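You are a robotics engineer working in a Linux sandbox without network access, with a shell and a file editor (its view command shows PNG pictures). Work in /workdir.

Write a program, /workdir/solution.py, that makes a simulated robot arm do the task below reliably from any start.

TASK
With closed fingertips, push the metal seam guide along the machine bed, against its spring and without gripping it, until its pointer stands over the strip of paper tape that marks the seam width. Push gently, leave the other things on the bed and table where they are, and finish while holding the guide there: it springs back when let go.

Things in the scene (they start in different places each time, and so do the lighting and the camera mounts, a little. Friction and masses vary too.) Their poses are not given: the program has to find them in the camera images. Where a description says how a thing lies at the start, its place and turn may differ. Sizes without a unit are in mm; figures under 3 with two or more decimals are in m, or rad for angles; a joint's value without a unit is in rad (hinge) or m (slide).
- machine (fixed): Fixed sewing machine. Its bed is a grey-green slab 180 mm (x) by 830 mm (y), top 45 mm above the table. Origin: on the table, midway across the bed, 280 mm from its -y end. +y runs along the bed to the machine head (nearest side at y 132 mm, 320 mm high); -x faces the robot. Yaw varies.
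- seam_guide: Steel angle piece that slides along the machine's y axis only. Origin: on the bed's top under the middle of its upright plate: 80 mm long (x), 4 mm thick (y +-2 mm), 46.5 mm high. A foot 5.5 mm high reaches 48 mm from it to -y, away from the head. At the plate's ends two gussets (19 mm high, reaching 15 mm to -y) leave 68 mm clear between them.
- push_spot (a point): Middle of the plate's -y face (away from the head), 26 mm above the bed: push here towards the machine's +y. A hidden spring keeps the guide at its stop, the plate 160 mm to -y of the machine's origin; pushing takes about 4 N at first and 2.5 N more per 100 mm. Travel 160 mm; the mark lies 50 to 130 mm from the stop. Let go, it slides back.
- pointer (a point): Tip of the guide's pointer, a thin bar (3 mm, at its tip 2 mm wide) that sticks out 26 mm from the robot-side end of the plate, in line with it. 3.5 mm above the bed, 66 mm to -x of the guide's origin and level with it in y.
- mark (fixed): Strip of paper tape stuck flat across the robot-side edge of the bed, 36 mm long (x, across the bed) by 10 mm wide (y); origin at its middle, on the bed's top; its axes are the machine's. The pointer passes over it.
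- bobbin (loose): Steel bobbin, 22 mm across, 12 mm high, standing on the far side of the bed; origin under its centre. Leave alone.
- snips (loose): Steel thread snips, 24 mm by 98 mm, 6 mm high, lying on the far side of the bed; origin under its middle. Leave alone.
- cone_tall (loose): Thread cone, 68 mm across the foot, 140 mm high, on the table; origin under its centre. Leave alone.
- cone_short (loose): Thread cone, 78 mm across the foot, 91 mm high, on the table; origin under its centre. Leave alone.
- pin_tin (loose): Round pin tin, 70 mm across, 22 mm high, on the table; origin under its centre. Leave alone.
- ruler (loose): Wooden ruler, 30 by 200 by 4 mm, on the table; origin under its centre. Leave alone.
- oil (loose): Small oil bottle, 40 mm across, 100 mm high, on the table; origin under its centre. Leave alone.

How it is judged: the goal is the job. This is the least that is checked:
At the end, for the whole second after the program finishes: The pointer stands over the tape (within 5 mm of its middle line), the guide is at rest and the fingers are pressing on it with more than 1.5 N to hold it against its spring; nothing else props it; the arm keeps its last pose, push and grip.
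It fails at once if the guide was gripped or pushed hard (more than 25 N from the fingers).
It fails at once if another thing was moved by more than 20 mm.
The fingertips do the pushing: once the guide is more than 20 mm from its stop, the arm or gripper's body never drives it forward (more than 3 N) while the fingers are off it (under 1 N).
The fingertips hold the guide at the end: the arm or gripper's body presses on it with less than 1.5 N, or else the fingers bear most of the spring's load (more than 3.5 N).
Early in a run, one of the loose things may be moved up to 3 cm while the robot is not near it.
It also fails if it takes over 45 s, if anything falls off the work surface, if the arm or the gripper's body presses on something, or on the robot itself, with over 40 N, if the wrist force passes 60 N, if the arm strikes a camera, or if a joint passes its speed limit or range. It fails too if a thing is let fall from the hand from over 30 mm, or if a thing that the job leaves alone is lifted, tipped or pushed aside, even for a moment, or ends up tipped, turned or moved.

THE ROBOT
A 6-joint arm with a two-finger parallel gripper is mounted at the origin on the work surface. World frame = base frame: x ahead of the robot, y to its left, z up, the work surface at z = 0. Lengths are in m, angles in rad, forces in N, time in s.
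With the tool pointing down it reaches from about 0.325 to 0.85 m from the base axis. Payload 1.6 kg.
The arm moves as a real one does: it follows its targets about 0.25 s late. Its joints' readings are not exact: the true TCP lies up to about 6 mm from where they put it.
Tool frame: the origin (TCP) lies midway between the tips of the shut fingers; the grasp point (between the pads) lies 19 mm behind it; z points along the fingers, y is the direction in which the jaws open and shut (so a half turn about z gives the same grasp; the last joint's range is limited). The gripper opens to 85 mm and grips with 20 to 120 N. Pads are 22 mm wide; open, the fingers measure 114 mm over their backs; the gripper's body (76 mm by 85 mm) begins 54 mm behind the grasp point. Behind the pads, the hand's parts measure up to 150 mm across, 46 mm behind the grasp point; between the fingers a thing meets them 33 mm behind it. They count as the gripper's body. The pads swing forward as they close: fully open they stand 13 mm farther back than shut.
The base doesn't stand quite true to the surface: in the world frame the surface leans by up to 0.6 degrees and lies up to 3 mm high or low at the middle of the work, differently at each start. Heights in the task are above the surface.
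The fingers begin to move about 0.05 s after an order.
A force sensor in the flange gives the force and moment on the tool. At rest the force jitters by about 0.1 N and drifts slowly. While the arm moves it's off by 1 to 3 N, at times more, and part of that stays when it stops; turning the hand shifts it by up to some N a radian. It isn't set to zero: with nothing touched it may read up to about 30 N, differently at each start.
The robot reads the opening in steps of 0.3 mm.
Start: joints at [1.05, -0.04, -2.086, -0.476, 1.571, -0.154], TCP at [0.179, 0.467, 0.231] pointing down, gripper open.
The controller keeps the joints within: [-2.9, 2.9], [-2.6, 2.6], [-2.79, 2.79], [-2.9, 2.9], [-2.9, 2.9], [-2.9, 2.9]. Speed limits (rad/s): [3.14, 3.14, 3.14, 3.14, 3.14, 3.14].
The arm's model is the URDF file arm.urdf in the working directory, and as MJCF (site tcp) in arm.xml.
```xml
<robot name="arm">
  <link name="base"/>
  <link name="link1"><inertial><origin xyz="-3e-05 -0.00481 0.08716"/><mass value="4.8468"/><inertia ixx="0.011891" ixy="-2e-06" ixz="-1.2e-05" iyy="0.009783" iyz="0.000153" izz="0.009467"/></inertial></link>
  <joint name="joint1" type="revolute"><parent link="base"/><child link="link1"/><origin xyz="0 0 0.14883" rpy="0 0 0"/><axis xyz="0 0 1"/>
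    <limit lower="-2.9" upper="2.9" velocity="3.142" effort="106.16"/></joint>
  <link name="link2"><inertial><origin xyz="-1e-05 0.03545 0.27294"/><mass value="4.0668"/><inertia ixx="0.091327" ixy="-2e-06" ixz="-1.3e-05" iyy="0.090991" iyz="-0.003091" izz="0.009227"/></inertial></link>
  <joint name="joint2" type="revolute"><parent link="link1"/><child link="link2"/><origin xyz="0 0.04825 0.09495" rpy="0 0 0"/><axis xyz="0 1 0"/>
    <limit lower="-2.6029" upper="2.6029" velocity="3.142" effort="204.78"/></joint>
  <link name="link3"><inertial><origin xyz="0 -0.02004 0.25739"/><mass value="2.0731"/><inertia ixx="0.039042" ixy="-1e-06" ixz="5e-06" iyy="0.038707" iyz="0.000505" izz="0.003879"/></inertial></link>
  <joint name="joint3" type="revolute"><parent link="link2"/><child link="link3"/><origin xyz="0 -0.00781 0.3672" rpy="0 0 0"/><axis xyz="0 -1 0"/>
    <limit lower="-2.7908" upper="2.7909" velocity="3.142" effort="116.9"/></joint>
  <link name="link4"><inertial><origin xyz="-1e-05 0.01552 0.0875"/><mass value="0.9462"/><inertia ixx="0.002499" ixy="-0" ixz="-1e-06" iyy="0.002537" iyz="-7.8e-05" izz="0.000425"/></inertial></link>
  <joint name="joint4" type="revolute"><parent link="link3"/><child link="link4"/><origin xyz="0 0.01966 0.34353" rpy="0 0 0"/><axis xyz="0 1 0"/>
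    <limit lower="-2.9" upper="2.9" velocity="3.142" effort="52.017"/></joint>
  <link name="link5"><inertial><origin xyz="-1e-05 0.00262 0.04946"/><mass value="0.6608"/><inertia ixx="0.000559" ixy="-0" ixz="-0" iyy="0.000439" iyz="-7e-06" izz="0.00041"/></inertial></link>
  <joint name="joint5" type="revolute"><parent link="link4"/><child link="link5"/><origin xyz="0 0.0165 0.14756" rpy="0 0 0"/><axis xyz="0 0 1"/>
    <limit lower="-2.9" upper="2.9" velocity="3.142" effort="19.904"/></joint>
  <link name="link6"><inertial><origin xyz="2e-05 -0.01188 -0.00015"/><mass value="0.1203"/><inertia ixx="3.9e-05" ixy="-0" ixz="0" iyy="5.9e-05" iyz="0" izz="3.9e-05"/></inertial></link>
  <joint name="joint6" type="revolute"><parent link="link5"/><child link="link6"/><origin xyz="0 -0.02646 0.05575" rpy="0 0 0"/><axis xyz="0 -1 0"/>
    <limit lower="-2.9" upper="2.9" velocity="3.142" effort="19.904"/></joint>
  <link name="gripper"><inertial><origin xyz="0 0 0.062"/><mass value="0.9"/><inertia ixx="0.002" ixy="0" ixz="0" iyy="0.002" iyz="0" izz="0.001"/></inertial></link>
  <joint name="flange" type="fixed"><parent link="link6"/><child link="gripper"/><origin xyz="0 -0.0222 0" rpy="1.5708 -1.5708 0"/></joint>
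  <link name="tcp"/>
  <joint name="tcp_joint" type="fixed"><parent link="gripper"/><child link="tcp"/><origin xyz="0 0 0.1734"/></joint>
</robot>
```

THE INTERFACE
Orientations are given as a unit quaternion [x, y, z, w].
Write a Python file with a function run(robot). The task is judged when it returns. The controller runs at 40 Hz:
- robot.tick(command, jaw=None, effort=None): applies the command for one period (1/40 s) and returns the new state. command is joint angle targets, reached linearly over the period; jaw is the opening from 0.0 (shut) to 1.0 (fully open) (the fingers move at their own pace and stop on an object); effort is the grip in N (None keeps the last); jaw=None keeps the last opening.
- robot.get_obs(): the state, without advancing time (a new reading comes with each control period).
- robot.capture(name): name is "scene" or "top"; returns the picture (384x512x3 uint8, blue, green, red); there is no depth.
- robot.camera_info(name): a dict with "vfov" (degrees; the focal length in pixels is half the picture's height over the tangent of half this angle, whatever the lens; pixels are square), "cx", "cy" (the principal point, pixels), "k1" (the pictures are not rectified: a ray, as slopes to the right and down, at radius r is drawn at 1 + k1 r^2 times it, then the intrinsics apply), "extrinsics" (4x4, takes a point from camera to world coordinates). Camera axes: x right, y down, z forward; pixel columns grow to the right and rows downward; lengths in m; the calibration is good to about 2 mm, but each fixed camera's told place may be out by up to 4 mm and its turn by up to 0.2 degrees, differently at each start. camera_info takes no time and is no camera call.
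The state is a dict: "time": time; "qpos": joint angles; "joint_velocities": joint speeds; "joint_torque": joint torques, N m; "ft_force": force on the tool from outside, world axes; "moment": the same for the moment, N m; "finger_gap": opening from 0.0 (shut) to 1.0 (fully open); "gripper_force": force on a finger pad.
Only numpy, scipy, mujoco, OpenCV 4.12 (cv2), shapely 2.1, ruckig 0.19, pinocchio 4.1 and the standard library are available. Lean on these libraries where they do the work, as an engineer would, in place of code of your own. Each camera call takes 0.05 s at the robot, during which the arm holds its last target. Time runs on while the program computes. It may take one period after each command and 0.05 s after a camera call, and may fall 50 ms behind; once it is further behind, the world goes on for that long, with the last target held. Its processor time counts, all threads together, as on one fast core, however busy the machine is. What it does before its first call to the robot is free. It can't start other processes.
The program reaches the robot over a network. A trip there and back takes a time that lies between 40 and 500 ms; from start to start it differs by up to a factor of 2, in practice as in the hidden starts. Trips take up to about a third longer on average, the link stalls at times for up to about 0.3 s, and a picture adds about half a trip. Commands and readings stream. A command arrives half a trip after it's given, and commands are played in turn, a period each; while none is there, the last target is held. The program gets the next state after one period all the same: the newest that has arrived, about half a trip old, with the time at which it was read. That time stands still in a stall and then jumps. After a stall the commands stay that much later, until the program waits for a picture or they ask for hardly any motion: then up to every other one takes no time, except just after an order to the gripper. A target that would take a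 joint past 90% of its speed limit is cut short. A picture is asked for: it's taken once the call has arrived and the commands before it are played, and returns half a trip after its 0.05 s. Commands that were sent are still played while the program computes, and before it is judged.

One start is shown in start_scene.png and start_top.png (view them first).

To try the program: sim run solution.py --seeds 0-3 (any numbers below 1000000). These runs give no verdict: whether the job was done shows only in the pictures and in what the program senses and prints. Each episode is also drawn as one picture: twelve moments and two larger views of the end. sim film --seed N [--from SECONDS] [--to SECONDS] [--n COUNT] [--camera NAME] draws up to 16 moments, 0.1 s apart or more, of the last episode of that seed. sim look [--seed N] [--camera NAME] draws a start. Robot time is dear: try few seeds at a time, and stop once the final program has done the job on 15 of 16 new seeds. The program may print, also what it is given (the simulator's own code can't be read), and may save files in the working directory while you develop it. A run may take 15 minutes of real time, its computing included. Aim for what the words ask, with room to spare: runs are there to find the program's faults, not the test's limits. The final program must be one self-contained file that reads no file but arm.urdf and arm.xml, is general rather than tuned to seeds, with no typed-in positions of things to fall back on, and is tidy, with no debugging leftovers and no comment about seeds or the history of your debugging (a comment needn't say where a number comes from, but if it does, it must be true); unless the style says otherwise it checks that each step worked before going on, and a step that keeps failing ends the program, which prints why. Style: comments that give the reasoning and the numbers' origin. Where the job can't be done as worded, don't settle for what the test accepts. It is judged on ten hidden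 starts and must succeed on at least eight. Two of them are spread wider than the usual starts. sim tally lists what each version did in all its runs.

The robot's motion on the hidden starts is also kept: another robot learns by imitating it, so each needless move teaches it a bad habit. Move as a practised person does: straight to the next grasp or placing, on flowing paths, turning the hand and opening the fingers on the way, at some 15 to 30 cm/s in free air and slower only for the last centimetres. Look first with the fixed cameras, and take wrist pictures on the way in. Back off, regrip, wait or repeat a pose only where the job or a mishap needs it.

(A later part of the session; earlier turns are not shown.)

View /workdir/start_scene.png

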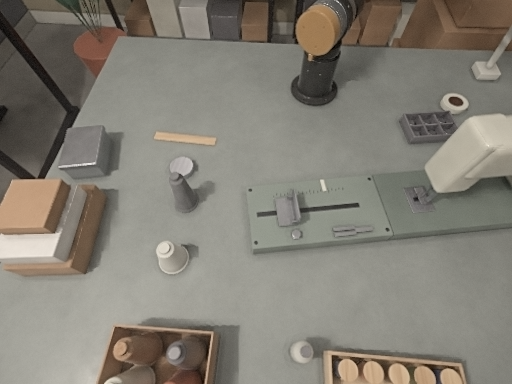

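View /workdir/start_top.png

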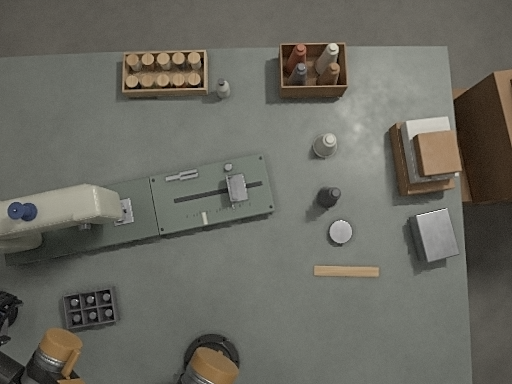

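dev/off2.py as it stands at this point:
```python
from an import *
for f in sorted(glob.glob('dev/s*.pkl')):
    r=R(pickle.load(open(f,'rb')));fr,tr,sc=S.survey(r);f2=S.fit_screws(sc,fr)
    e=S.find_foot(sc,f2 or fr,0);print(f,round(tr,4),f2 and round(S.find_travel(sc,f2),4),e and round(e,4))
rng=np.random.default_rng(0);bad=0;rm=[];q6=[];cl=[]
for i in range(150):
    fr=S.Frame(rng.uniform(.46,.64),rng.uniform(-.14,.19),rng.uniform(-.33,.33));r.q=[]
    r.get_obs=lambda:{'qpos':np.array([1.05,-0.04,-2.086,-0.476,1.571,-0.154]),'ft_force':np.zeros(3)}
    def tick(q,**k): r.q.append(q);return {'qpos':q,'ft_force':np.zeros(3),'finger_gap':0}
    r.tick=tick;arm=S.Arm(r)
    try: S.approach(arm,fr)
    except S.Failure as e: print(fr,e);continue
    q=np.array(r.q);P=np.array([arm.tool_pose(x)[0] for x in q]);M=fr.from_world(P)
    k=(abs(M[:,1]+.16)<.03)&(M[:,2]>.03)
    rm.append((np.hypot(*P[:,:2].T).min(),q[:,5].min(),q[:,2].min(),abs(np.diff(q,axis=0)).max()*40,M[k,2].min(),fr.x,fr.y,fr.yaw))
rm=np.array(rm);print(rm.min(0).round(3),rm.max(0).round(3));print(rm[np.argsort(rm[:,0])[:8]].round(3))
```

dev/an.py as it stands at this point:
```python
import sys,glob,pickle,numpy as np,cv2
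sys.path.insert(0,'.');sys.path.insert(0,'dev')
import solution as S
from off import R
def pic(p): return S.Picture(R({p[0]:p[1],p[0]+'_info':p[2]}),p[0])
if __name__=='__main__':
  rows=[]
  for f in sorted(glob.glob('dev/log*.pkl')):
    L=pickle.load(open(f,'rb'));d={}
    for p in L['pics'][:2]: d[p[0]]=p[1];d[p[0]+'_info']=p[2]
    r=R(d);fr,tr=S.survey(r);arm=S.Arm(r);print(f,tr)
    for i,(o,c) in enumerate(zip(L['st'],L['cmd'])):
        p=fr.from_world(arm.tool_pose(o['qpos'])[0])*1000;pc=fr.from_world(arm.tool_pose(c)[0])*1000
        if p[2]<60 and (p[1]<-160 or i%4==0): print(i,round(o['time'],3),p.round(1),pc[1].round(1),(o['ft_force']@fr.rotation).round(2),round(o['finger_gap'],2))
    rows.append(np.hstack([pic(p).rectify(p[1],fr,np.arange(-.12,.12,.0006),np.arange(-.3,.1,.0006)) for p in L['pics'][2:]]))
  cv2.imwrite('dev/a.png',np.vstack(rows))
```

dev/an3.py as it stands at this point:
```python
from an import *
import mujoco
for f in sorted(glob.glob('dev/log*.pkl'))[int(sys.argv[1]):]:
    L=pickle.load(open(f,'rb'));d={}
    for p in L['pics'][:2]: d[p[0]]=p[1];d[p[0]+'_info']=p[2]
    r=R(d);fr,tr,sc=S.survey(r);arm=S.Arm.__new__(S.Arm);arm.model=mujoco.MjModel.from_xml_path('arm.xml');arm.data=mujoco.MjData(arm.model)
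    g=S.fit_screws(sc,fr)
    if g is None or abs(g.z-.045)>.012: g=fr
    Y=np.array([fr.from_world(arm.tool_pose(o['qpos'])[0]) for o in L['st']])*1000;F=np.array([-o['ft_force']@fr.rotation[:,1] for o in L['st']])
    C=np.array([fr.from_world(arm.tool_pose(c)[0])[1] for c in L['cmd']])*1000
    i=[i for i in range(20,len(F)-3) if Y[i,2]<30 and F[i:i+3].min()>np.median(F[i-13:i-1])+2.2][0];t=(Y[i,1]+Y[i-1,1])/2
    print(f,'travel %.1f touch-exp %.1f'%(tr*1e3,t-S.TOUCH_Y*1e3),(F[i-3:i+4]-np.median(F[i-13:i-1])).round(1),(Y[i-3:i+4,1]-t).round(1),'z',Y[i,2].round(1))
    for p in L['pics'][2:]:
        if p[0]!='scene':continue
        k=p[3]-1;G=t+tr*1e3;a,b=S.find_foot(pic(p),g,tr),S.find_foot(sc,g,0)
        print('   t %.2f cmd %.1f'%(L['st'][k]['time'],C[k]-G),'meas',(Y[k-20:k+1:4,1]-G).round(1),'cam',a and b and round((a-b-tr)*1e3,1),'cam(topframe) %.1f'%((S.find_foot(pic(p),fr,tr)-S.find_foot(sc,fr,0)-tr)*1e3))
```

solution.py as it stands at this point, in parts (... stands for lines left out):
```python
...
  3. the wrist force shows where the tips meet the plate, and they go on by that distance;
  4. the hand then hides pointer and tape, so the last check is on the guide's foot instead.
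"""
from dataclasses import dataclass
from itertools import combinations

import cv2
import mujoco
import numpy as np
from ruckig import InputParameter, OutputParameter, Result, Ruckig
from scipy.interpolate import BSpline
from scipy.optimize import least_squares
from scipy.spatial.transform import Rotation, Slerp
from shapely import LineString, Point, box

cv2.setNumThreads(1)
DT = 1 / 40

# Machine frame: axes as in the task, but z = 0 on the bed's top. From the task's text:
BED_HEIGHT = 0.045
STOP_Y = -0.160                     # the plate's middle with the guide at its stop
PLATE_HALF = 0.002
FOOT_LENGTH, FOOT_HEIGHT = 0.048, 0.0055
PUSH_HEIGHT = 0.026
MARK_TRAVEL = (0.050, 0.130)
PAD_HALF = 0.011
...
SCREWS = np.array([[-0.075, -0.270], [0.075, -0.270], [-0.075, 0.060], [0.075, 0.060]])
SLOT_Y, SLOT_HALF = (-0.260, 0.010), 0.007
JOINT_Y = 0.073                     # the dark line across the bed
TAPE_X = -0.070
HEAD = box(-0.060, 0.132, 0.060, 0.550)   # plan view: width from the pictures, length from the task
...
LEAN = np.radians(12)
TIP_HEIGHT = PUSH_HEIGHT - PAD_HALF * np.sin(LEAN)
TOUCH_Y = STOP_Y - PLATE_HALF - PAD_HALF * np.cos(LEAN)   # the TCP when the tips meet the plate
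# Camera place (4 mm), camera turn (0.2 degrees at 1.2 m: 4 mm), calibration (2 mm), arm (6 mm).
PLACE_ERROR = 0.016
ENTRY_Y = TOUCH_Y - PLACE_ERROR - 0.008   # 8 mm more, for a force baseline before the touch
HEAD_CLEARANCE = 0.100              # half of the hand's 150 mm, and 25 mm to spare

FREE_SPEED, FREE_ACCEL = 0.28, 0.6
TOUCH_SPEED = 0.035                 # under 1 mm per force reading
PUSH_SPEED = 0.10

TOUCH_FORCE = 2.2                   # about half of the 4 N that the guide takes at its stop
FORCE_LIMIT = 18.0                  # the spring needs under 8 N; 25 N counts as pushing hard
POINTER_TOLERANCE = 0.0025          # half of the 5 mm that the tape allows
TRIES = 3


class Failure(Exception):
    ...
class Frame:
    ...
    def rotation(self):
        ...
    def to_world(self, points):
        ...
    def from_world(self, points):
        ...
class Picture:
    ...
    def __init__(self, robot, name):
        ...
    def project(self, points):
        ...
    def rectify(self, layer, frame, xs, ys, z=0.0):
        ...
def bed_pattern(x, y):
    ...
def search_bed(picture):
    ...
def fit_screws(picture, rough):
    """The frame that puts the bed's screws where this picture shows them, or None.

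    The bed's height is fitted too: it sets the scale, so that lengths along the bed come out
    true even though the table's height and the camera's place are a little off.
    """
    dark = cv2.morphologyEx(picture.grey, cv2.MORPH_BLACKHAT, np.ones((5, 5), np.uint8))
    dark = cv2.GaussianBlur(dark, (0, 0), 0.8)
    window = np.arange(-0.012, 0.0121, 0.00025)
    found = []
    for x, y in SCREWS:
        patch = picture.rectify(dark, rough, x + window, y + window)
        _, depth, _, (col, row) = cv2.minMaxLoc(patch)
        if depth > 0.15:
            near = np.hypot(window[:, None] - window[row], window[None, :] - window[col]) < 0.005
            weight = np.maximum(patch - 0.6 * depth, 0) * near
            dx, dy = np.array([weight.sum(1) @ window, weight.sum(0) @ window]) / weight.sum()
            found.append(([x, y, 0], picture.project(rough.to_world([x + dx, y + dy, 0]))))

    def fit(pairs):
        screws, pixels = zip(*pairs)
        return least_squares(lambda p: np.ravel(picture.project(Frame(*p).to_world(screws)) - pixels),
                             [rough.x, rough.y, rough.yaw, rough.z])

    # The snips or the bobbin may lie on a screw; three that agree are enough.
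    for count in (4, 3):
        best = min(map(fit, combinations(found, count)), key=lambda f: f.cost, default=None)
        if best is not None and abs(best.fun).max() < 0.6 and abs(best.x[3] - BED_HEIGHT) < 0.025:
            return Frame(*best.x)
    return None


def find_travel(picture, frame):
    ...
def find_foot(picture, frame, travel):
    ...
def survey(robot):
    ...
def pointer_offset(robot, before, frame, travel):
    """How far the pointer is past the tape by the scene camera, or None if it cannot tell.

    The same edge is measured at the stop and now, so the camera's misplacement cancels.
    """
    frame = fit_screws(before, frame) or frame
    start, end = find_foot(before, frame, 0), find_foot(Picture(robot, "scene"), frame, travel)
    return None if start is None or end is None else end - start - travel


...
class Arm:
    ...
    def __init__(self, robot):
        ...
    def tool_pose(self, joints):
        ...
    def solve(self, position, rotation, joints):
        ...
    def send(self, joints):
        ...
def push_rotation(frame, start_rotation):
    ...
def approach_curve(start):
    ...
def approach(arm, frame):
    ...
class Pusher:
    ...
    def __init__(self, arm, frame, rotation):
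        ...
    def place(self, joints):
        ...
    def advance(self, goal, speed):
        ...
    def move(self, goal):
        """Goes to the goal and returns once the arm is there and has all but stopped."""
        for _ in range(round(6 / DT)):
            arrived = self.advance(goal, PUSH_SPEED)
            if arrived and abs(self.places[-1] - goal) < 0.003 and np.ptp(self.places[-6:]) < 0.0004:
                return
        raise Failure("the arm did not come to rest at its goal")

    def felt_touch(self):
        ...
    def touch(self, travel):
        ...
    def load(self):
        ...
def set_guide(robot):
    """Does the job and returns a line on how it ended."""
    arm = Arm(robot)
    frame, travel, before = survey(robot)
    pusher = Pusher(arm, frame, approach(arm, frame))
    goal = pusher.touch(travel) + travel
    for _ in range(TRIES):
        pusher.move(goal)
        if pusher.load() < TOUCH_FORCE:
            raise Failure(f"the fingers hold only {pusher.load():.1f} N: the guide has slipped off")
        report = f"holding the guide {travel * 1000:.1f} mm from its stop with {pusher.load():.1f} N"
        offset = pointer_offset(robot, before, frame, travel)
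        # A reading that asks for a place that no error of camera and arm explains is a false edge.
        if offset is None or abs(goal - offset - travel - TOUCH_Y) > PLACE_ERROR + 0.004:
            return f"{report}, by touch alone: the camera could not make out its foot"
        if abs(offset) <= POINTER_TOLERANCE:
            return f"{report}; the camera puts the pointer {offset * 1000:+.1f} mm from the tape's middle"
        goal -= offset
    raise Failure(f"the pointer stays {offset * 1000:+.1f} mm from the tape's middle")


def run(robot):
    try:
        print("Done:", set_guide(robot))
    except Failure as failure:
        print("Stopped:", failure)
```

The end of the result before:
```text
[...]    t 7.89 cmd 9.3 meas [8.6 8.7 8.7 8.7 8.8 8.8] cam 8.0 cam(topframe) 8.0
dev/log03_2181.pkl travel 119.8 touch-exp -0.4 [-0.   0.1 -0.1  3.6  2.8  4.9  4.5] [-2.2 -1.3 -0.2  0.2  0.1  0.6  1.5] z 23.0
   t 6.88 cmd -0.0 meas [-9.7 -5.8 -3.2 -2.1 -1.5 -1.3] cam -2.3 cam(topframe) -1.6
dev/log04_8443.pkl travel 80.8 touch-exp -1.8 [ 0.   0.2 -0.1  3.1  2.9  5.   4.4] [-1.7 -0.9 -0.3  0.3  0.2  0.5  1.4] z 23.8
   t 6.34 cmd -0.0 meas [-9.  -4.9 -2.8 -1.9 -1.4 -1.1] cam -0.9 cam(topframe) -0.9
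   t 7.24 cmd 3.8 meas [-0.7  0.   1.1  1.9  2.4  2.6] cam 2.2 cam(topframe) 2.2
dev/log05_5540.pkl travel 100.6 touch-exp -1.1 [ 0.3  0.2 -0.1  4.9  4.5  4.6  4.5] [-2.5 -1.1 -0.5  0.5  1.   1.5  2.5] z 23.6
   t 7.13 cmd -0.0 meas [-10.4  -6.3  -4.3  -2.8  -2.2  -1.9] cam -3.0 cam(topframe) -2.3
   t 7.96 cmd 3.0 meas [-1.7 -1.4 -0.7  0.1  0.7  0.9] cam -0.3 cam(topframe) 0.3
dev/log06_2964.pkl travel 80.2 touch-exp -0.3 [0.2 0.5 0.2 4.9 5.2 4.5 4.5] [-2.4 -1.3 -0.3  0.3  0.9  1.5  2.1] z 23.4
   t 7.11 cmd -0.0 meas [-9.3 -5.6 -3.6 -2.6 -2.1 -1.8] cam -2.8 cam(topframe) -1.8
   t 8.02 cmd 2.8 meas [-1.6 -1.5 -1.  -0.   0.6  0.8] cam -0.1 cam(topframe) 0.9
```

```bash
cd /workdir; python3 - <<'E'
s=open('solution.py').read()
def rep(a,b):
    global s
    assert s.count(a)==1,a
    s=s.replace(a,b)
rep("""        _, depth, _, (col, row) = cv2.minMaxLoc(patch)
""","""        patch -= np.median(patch, axis=0)   # removes the dark line that runs close by two of them
        _, depth, _, (col, row) = cv2.minMaxLoc(patch)
""")
rep("""    # The snips or the bobbin may lie on a screw; three that agree are enough.
""","""    # The snips or the bobbin may lie on a screw; three that agree are enough. Table and camera
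    # together can put the height out by about 12 mm; much more than that means false screws.
""")
rep("BED_HEIGHT) < 0.025","BED_HEIGHT) < 0.018")
rep("    frame = fit_screws(before, frame) or frame\n","")
rep("PUSH_SPEED = 0.10\n","PUSH_SPEED = 0.10\nGIVE = 0.002                        # measured: under the spring's load the tips stop this far short\n")
rep("goal = pusher.touch(travel) + travel\n","goal = pusher.touch(travel) + travel + GIVE\n")
rep("abs(goal - offset - travel - TOUCH_Y)","abs(goal - GIVE - offset - travel - TOUCH_Y)")
rep("abs(self.places[-1] - goal) < 0.003","abs(self.places[-1] - goal) < 0.005")
rep("""            if arrived and abs(self.places[-1] - goal) < 0.005 and np.ptp(self.places[-6:]) < 0.0004:
""","""            waited = waited + 1 if arrived else 0
""") if 0 else None
open('solution.py','w').write(s)
E
python3 dev/off2.py | head -10; grep -n "def move" -A8 solution.py
```

```text
dev/s0_8529.pkl 0.0841 None -0.2141
dev/s1_9042.pkl 0.1231 0.1238 -0.2072
dev/s2_7839.pkl 0.1092 0.1089 -0.2076
dev/s3_6927.pkl 0.0853 0.085 -0.2078
dev/s4_2964.pkl 0.0803 0.0797 -0.207
dev/s5_8443.pkl 0.0808 0.0796 -0.2081
dev/s6_2181.pkl 0.1198 0.12 -0.2075
dev/s7_5540.pkl 0.1006 0.1002 -0.2074
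dev/s8_6042.pkl 0.1242 0.124 -0.2076
dev/s9_1465.pkl 0.0807 0.0807 -0.2094
368:    def move(self, goal):
369-        """Goes to the goal and returns once the arm is there and has all but stopped."""
370-        for _ in range(round(6 / DT)):
371-            arrived = self.advance(goal, PUSH_SPEED)
372-            if arrived and abs(self.places[-1] - goal) < 0.005 and np.ptp(self.places[-6:]) < 0.0004:
373-                return
374-        raise Failure("the arm did not come to rest at its goal")
375-
376-    def felt_touch(self):
```

```bash
cd /workdir; python3 - <<'E'
s=open('solution.py').read()
def rep(a,b):
    global s
    assert s.count(a)==1,a
    s=s.replace(a,b)
rep("""        for _ in range(round(6 / DT)):
            arrived = self.advance(goal, PUSH_SPEED)
            if arrived and abs""","""        for period in range(round(6 / DT)):
            # A short move is all sent before the readings show it: they only look like rest.
            arrived = self.advance(goal, PUSH_SPEED) and period * DT > LONGEST_DELAY
            if arrived and abs""")
rep("DT = 1 / 40\n","DT = 1 / 40\nLONGEST_DELAY = 1.2                 # command to reading: a slow trip, a stall and the arm's lag\n")
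rep("        goal -= offset\n","        print(f\"The pointer is {offset * 1000:+.1f} mm off; correcting\")\n        goal -= offset\n")
open('solution.py','w').write(s)
E
sim run solution.py --seeds 100-105
```

```text
seed 100: ran (8.59 s, 0.06 s of it while the program computed)
  peaks (forces smoothed over 0.04 s; joint_speed as a share of its limit): {'wrist_N': 9.27, 'joint_speed': 0.29}
  printed:
    Done: holding the guide 98.0 mm from its stop with 6.6 N; the camera puts the pointer +0.4 mm from the tape's middle
seed 101: ran (8.44 s, 0.06 s of it while the program computed)
  peaks (forces smoothed over 0.04 s; joint_speed as a share of its limit): {'wrist_N': 10.49, 'joint_speed': 0.3}
  printed:
    Done: holding the guide 123.0 mm from its stop with 7.1 N; the camera puts the pointer -1.9 mm from the tape's middle
seed 102: ran (8.37 s, 0.06 s of it while the program computed)
  peaks (forces smoothed over 0.04 s; joint_speed as a share of its limit): {'wrist_N': 6.78, 'joint_speed': 0.28}
  printed:
    Done: holding the guide 85.9 mm from its stop with 6.3 N; the camera puts the pointer -1.7 mm from the tape's middle
seed 103: ran (8.22 s, 0.05 s of it while the program computed)
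  peaks (forces smoothed over 0.04 s; joint_speed as a share of its limit): {'wrist_N': 7.92, 'joint_speed': 0.42}
  printed:
    Done: holding the guide 58.8 mm from its stop with 5.6 N, by touch alone: the camera could not make out its foot
seed 104: ran (8.02 s, 0.05 s of it while the program computed)
  peaks (forces smoothed over 0.04 s; joint_speed as a share of its limit): {'wrist_N': 9.79, 'joint_speed': 0.29}
  printed:
    Done: holding the guide 109.1 mm from its stop with 6.4 N; the camera puts the pointer -1.6 mm from the tape's middle
seed 105: ran (7.91 s, 0.12 s of it while the program computed)
  peaks (forces smoothed over 0.04 s; joint_speed as a share of its limit): {'wrist_N': 8.62, 'joint_speed': 0.3}
  printed:
    Done: holding the guide 66.2 mm from its stop with 5.9 N; the camera puts the pointer +0.1 mm from the tape's middle
seed 100 drawn, picture: /workdir/pics/film_22_100.png
seed 101 drawn, picture: /workdir/pics/film_22_101.png
seed 102 drawn, picture: /workdir/pics/film_22_102.png
seed 103 drawn, picture: /workdir/pics/film_22_103.png
seed 104 drawn, picture: /workdir/pics/film_22_104.png
seed 105 drawn, picture: /workdir/pics/film_22_105.png
6 run
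```

View /workdir/pics/film_22_103.png

View /workdir/pics/film_22_101.png

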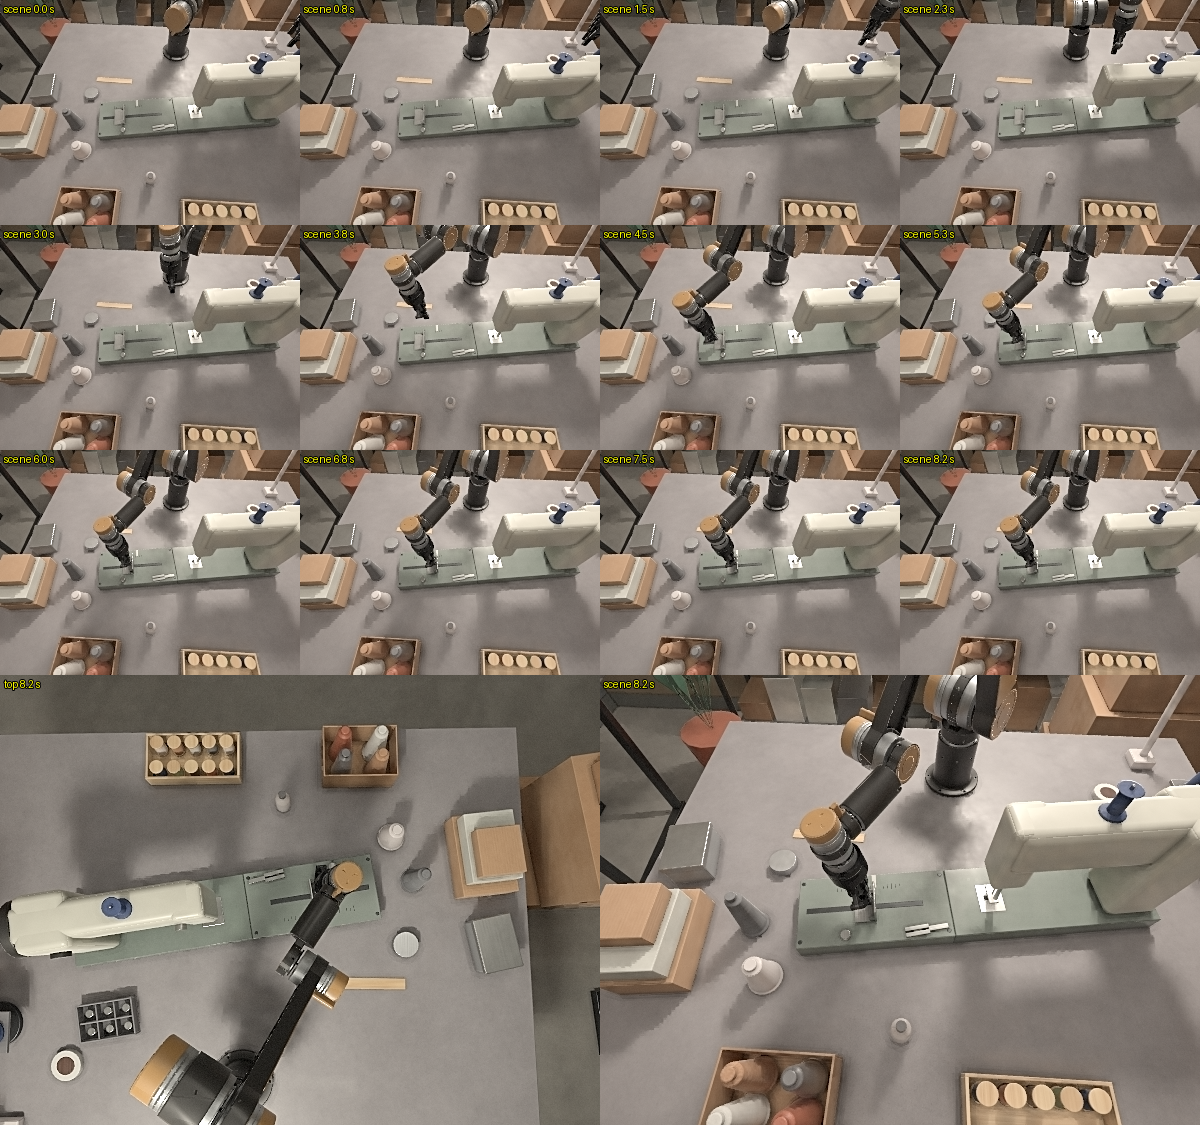

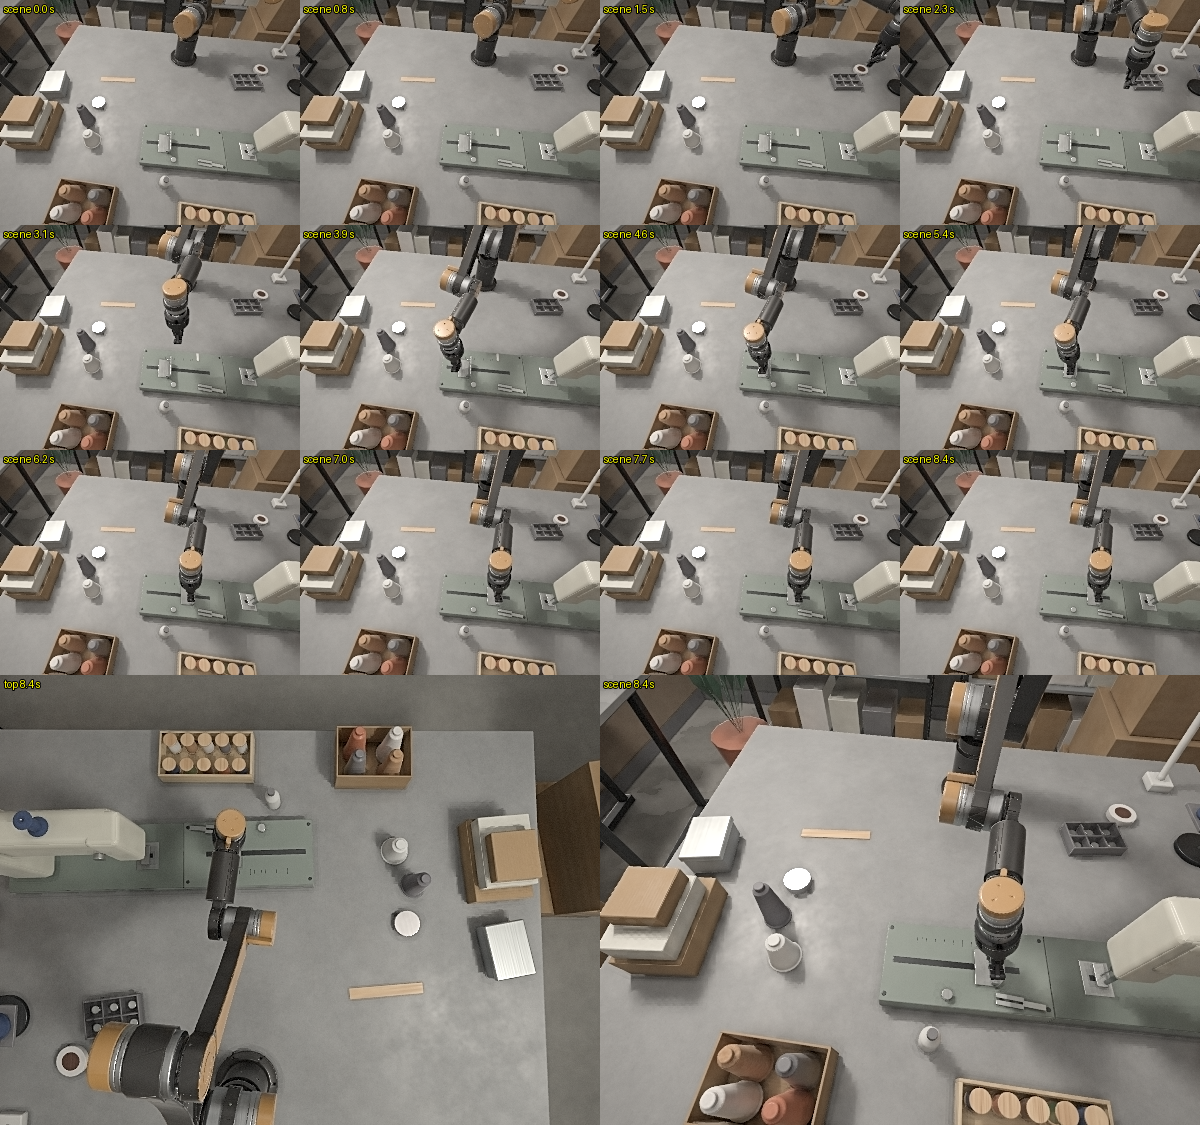

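```bash
cd /workdir; cat solution.py dev/wrap_tail.py > dev/logged.py; sim run dev/logged.py --seeds 101-103 | grep -E "Done|Stop|off"; python3 - <<'E'
import re
s=open('dev/an3.py').read()
s=s.replace("'cam(topframe) %.1f'%((S.find_foot(pic(p),fr,tr)-S.find_foot(sc,fr,0)-tr)*1e3)","'top',S.find_foot(sc,fr,0),S.find_foot(pic(p),fr,tr),g.z,S.find_travel(sc,g),S.find_travel(sc,fr)")
s+='''
    xs,ys=np.arange(-.1,.1,.0006),np.arange(-.29,.08,.0006);e=pic(L['pics'][-1])
    a,b=sc.rectify(d['scene'],g,xs,ys),e.rectify(L['pics'][-1][1],g,xs,ys)
    for im,tt in((a,0),(b,tr)):
        c=int(round((-.208+tt+.29)/.0006));im[:90:2,c]=im[245::2,c]=(0,0,255)
    rows.append(np.hstack([a,b]))
    yy=-.208+tr+np.arange(-12,13,2)*.001;print([e.rectify(l,fr,np.arange(.022,.0361,.002),yy,.0055).mean(0).round(3) for l in(e.greenness,e.grey)])
cv2.imwrite('dev/a.png',np.vstack(rows[-4:]))
'''
open('dev/an3.py','w').write(s.replace('import mujoco\n','import mujoco\nrows=[]\n'))
E
python3 dev/an3.py 6
```

View /workdir/dev/a.png

```text
    Done: holding the guide 123.0 mm from its stop with 7.2 N; the camera puts the pointer -1.9 mm from the tape's middle
    Done: holding the guide 85.9 mm from its stop with 6.3 N; the camera puts the pointer -1.7 mm from the tape's middle
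    Done: holding the guide 58.8 mm from its stop with 5.6 N; the camera puts the pointer +0.2 mm from the tape's middle
dev/log07_1465.pkl travel 58.8 touch-exp -9.3 [0.1 0.3 0.1 4.8 3.2 3.5 5.6] [-2.5 -1.2 -0.4  0.4  0.8  0.8  1.1] z 23.4
   t 6.72 cmd 2.0 meas [-8.7 -4.9 -2.4 -1.2 -0.5 -0.3] cam 0.2 top -0.21740584961535378 -0.15842240159271168 0.045 0.047900184014935725 0.047900184014935725
[array([0.042, 0.036, 0.028, 0.024, 0.019, 0.015, 0.015, 0.017, 0.014,
       0.014, 0.013, 0.013, 0.017], dtype=float32), array([4.858, 4.845, 4.913, 4.929, 4.935, 4.935, 4.926, 4.9  , 4.872,
       4.855, 4.836, 4.808, 4.786], dtype=float32)]
dev/log08_1234.pkl travel 85.9 touch-exp -5.8 [0.2 4.4 1.5 6.2 4.4 4.  3.7] [-0.8 -0.2  0.  -0.   0.7  1.6  2.2] z 22.9
   t 6.86 cmd 2.0 meas [-7.  -4.5 -3.8 -3.8 -1.6 -1.4] cam -1.9 top -0.21276371866484753 -0.12863210720420412 0.04478269658428043 0.0862723992731844 0.08152954034633585
[array([0.052, 0.049, 0.044, 0.034, 0.027, 0.021, 0.015, 0.015, 0.014,
       0.013, 0.015, 0.017, 0.016], dtype=float32), array([5.029, 4.949, 4.909, 4.991, 5.02 , 5.018, 5.012, 4.994, 4.983,
       4.97 , 4.974, 4.973, 4.962], dtype=float32)]
dev/log09_5750.pkl travel 123.0 touch-exp -2.0 [ 0.2 -0.   0.2  3.2  4.4  4.3  4.4] [-2.2 -1.4 -0.5  0.5  0.8  1.4  2.1] z 22.9
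   t 7.02 cmd 2.0 meas [-8.1 -3.7 -1.4 -0.4  0.1  0.3] cam -1.3 top -0.2066474690944492 -0.08554171052978934 0.041280674908414874 0.12232952671377013 0.12452662407784104
[array([0.053, 0.052, 0.05 , 0.048, 0.049, 0.049, 0.029, 0.018, 0.017,
       0.014, 0.012, 0.014, 0.012], dtype=float32), array([4.961, 4.957, 4.967, 4.954, 4.858, 4.758, 5.151, 5.267, 5.109,
       5.01 , 5.031, 5.038, 5.056], dtype=float32)]
```

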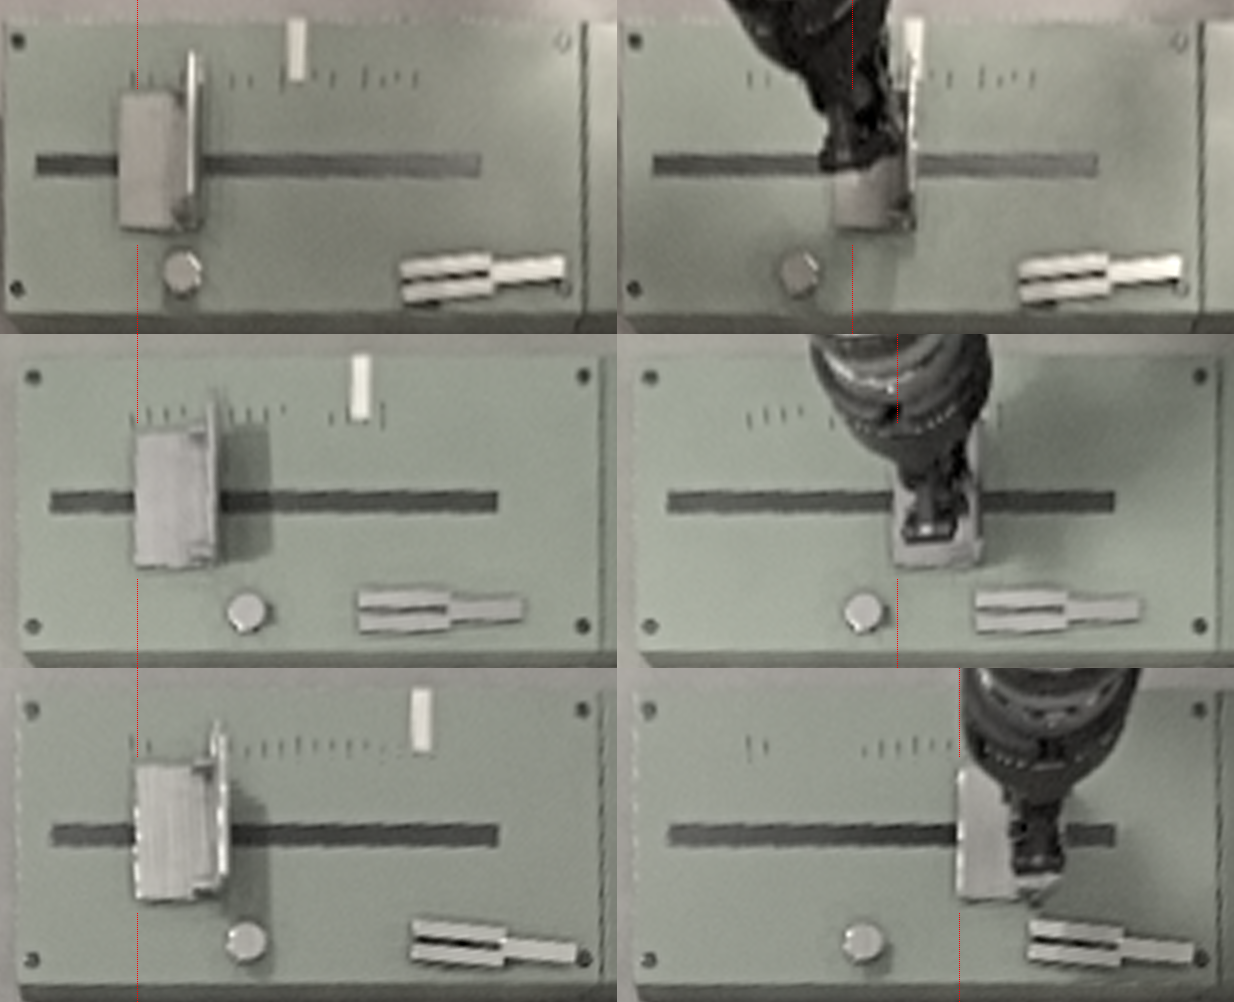

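```bash
cd /workdir; python3 - <<'E'
s=open('solution.py').read()
i=s.index("    goal = pusher.touch(travel)");j=s.index("def run(robot)")
s=s[:i]+'''    at_tape = pusher.touch(travel) + travel
    goal = at_tape + GIVE
    for _ in range(TRIES):
        pusher.move(goal)
        load, place = pusher.load(), pusher.places[-1]
        if load < TOUCH_FORCE:
            raise Failure(f"the fingers hold only {load:.1f} N: the guide has slipped off")
        offset, source = pointer_offset(robot, before, frame, travel), "camera"
        # An offset that no error of camera and arm can explain comes from a false edge.
        if offset is None or abs(place - offset - travel - TOUCH_Y) > PLACE_ERROR + 0.004:
            offset, source = place - at_tape, "joint readings (no clear view of the foot)"
        finding = f"pointer {offset * 1000:+.1f} mm from the tape's middle by the {source}"
        if abs(offset) <= POINTER_TOLERANCE:
            return f"holding the guide {travel * 1000:.0f} mm along with {load:.1f} N, {finding}"
        print("Correcting:", finding)
        goal -= offset
    raise Failure(f"the corrections did not settle: {finding}")


'''+s[j:]
s=s.replace("# measured: under the spring's load the tips stop this far short","# loaded, the tips stop short of the command: 1 to 4 mm, measured")
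open('solution.py','w').write(s)
E
cat > dev/mock.py <<'E'
from an import *
from collections import deque
d=pickle.load(open('dev/s3_6927.pkl','rb'))
def trial(err,delay,mode=''):
    r=R(d);fr,tr,_=S.survey(r);q=np.array([1.05,-0.04,-2.086,-0.476,1.571,-0.154]);st={'q':q,'t':0,'g':0,'max':0};Q=deque([q]*delay);rng=np.random.default_rng(1)
    r.get_obs=lambda:{'qpos':q,'ft_force':np.zeros(3)};arm=S.Arm(r)
    def tick(c,**k):
        Q.append(c);st['q']=st['q']+.12*(Q.popleft()-st['q']);st['t']+=.025;p=fr.from_world(arm.tool_pose(st['q'])[0])
        g=p[1]-S.TOUCH_Y-err if p[2]<.045 else -1;st['g']=g;st['max']=max(g,st['max'])
        F=(4.4+25*g)*(g>0 and mode!='none')+(mode=='jam')*max(0,g-.04)*2000
        return {'qpos':st['q'],'time':st['t'],'finger_gap':0,'ft_force':-F*fr.rotation[:,1]+rng.normal(0,.3,3)}
    r.tick=tick;S.pointer_offset=lambda *a:(st['g']-tr+.004 if mode=='corr' else None)
    S.run(r);print('  ',err,delay,mode,'true %.1f max %.1f t %.1f'%((st['g']-tr)*1e3,(st['max']-tr)*1e3,st['t']))
for a in[(-.016,2),(.016,30),(0,30,'corr'),(0,20,'none'),(0,8,'jam')]:trial(*a)
E
python3 dev/mock.py && sim run solution.py --seeds 200-207 | grep -v drawn
```

```text
Done: holding the guide 85 mm along with 6.4 N, pointer +1.6 mm from the tape's middle by the joint readings (no clear view of the foot)
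   -0.016 2  true 1.5 max 1.5 t 6.0
Done: holding the guide 85 mm along with 6.7 N, pointer +1.6 mm from the tape's middle by the joint readings (no clear view of the foot)
   0.016 30  true 1.9 max 1.9 t 10.2
Correcting: pointer +5.4 mm from the tape's middle by the camera
Done: holding the guide 85 mm along with 6.6 N, pointer +0.8 mm from the tape's middle by the camera
   0 30 corr true -3.2 max 1.8 t 11.2
Stopped: the fingers did not meet the guide where the pictures show it
   0 20 none true -113.8 max -35.0 t 18.1
Stopped: the hand met 19 N, more than the spring can explain
   0 8 jam true -18.1 max -18.1 t 6.0
seed 200: ran (8.37 s, 0.06 s of it while the program computed)
  peaks (forces smoothed over 0.04 s; joint_speed as a share of its limit): {'wrist_N': 9.45, 'joint_speed': 0.28}
  printed:
    Done: holding the guide 94 mm along with 7.1 N, pointer +1.0 mm from the tape's middle by the camera
seed 201: ran (7.77 s, 0.05 s of it while the program computed)
  peaks (forces smoothed over 0.04 s; joint_speed as a share of its limit): {'wrist_N': 6.8, 'joint_speed': 0.31}
  printed:
    Done: holding the guide 91 mm along with 6.8 N, pointer +0.7 mm from the tape's middle by the camera
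seed 202: ran (9.79 s, 0.06 s of it while the program computed)
  peaks (forces smoothed over 0.04 s; joint_speed as a share of its limit): {'wrist_N': 6.48, 'joint_speed': 0.31}
  printed:
    Correcting: pointer -2.9 mm from the tape's middle by the camera
    Done: holding the guide 86 mm along with 6.5 N, pointer +0.1 mm from the tape's middle by the camera
seed 203: ran (8.57 s, 0.06 s of it while the program computed)
  peaks (forces smoothed over 0.04 s; joint_speed as a share of its limit): {'wrist_N': 10.65, 'joint_speed': 0.31}
  printed:
    Done: holding the guide 118 mm along with 6.5 N, pointer -0.9 mm from the tape's middle by the camera
seed 204: ran (7.97 s)
  peaks (forces smoothed over 0.04 s; joint_speed as a share of its limit): {'wrist_N': 6.13, 'joint_speed': 0.28}
  printed:
    Done: holding the guide 67 mm along with 5.8 N, pointer +1.4 mm from the tape's middle by the camera
seed 205: ran (7.96 s, 0.06 s of it while the program computed)
  peaks (forces smoothed over 0.04 s; joint_speed as a share of its limit): {'wrist_N': 8.05, 'joint_speed': 0.29}
  printed:
    Done: holding the guide 61 mm along with 5.5 N, pointer +1.9 mm from the tape's middle by the camera
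seed 206: ran (7.99 s, 0.06 s of it while the program computed)
  peaks (forces smoothed over 0.04 s; joint_speed as a share of its limit): {'wrist_N': 8.6, 'joint_speed': 0.33}
  printed:
    Done: holding the guide 59 mm along with 5.7 N, pointer -0.9 mm from the tape's middle by the camera
seed 207: ran (8.46 s, 0.06 s of it while the program computed)
  peaks (forces smoothed over 0.04 s; joint_speed as a share of its limit): {'wrist_N': 8.88, 'joint_speed': 0.31}
  printed:
    Done: holding the guide 88 mm along with 6.2 N, pointer -0.1 mm from the tape's middle by the camera
8 run
```

```bash
cd /workdir; sim run solution.py --seeds 208-215 | grep -v drawn; python3 - <<'E'
import cv2,glob,numpy as np
ims=[cv2.imread(glob.glob('pics/film_*_%d.png'%s)[0])[675:,600:][120:370,130:530] for s in range(200,216)]
cv2.imwrite('dev/a.png',np.vstack([np.hstack(ims[i:i+4]) for i in range(0,16,4)]))
E
sim tally
```

View /workdir/dev/a.png

```text
seed 208: ran (8.33 s, 0.06 s of it while the program computed)
  peaks (forces smoothed over 0.04 s; joint_speed as a share of its limit): {'wrist_N': 9.45, 'joint_speed': 0.33}
  printed:
    Done: holding the guide 112 mm along with 6.6 N, pointer -0.3 mm from the tape's middle by the camera
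seed 209: ran (8.6 s, 0.07 s of it while the program computed)
  peaks (forces smoothed over 0.04 s; joint_speed as a share of its limit): {'wrist_N': 10.2, 'joint_speed': 0.28}
  printed:
    Done: holding the guide 110 mm along with 7.1 N, pointer +0.6 mm from the tape's middle by the camera
seed 210: ran (8.83 s, 0.06 s of it while the program computed)
  peaks (forces smoothed over 0.04 s; joint_speed as a share of its limit): {'wrist_N': 9.19, 'joint_speed': 0.34}
  printed:
    Done: holding the guide 95 mm along with 6.6 N, pointer -1.3 mm from the tape's middle by the camera
seed 211: ran (8.95 s, 0.06 s of it while the program computed)
  peaks (forces smoothed over 0.04 s; joint_speed as a share of its limit): {'wrist_N': 7.31, 'joint_speed': 0.32}
  printed:
    Done: holding the guide 129 mm along with 7.2 N, pointer -2.1 mm from the tape's middle by the camera
seed 212: ran (8.14 s, 0.06 s of it while the program computed)
  peaks (forces smoothed over 0.04 s; joint_speed as a share of its limit): {'wrist_N': 8.15, 'joint_speed': 0.34}
  printed:
    Done: holding the guide 62 mm along with 5.8 N, pointer +0.0 mm from the tape's middle by the camera
seed 213: ran (8.12 s, 0.07 s of it while the program computed)
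  peaks (forces smoothed over 0.04 s; joint_speed as a share of its limit): {'wrist_N': 10.89, 'joint_speed': 0.32}
  printed:
    Done: holding the guide 116 mm along with 7.0 N, pointer -1.2 mm from the tape's middle by the camera
seed 214: ran (9.07 s, 0.07 s of it while the program computed)
  peaks (forces smoothed over 0.04 s; joint_speed as a share of its limit): {'wrist_N': 8.21, 'joint_speed': 0.35}
  printed:
    Done: holding the guide 115 mm along with 6.7 N, pointer -2.1 mm from the tape's middle by the camera
seed 215: ran (7.72 s, 0.06 s of it while the program computed)
  peaks (forces smoothed over 0.04 s; joint_speed as a share of its limit): {'wrist_N': 8.22, 'joint_speed': 0.32}
  printed:
    Done: holding the guide 57 mm along with 6.2 N, pointer -0.0 mm from the tape's middle by the camera
8 run
version 1, dev/probe.py: 2 runs, on seeds 0-1; peak wrist force 0 N, highest fall 0 mm, largest shift of a thing to be left alone 0 mm
version 2, dev/probe.py: 8 runs, on seeds 2-9; peak wrist force 0 N, highest fall 0 mm, largest shift of a thing to be left alone 0 mm
version 3, dev/logged.py: 2 runs, on seeds 1,8; peak wrist force 9 N, highest fall 0 mm, largest shift of a thing to be left alone 0 mm
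version 4, dev/logged.py: 4 runs, on seeds 4-7; peak wrist force 10 N, highest fall 0 mm, largest shift of a thing to be left alone 0 mm
version 5, solution.py: 6 runs, on seeds 100-105; peak wrist force 10 N, highest fall 0 mm, largest shift of a thing to be left alone 0 mm
version 6, dev/logged.py: 3 runs, on seeds 101-103; peak wrist force 10 N, highest fall 0 mm, largest shift of a thing to be left alone 0 mm
version 7, solution.py as it stands: 16 runs, on seeds 200-215; peak wrist force 11 N, highest fall 0 mm, largest shift of a thing to be left alone 0 mm
```

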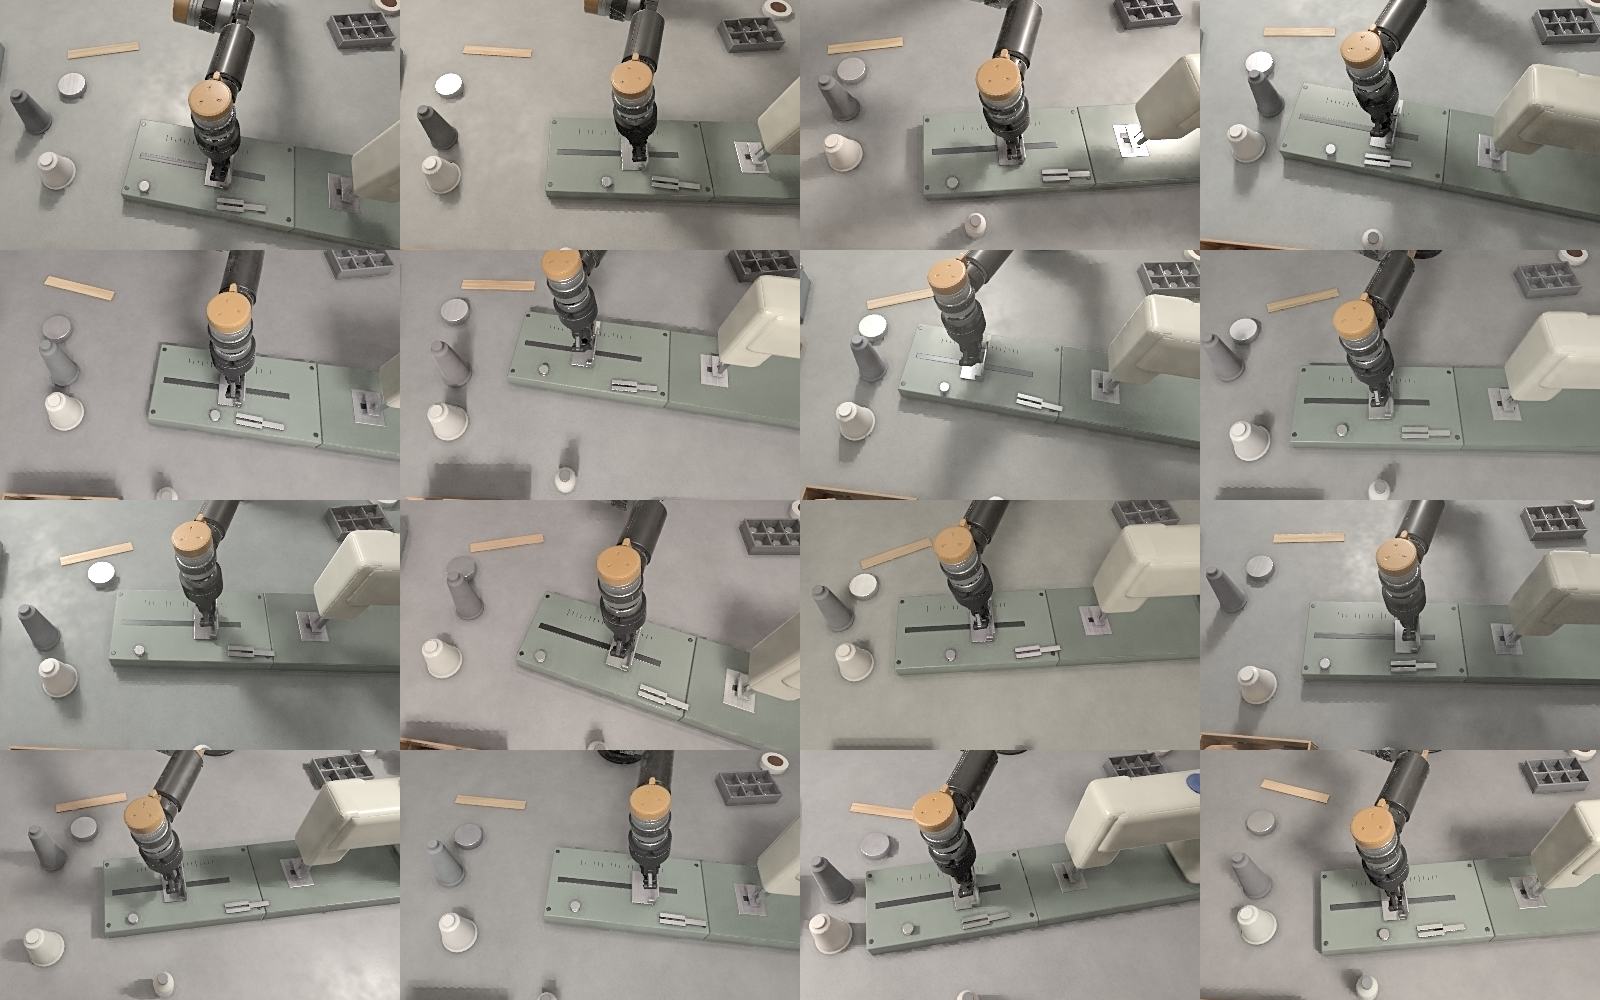

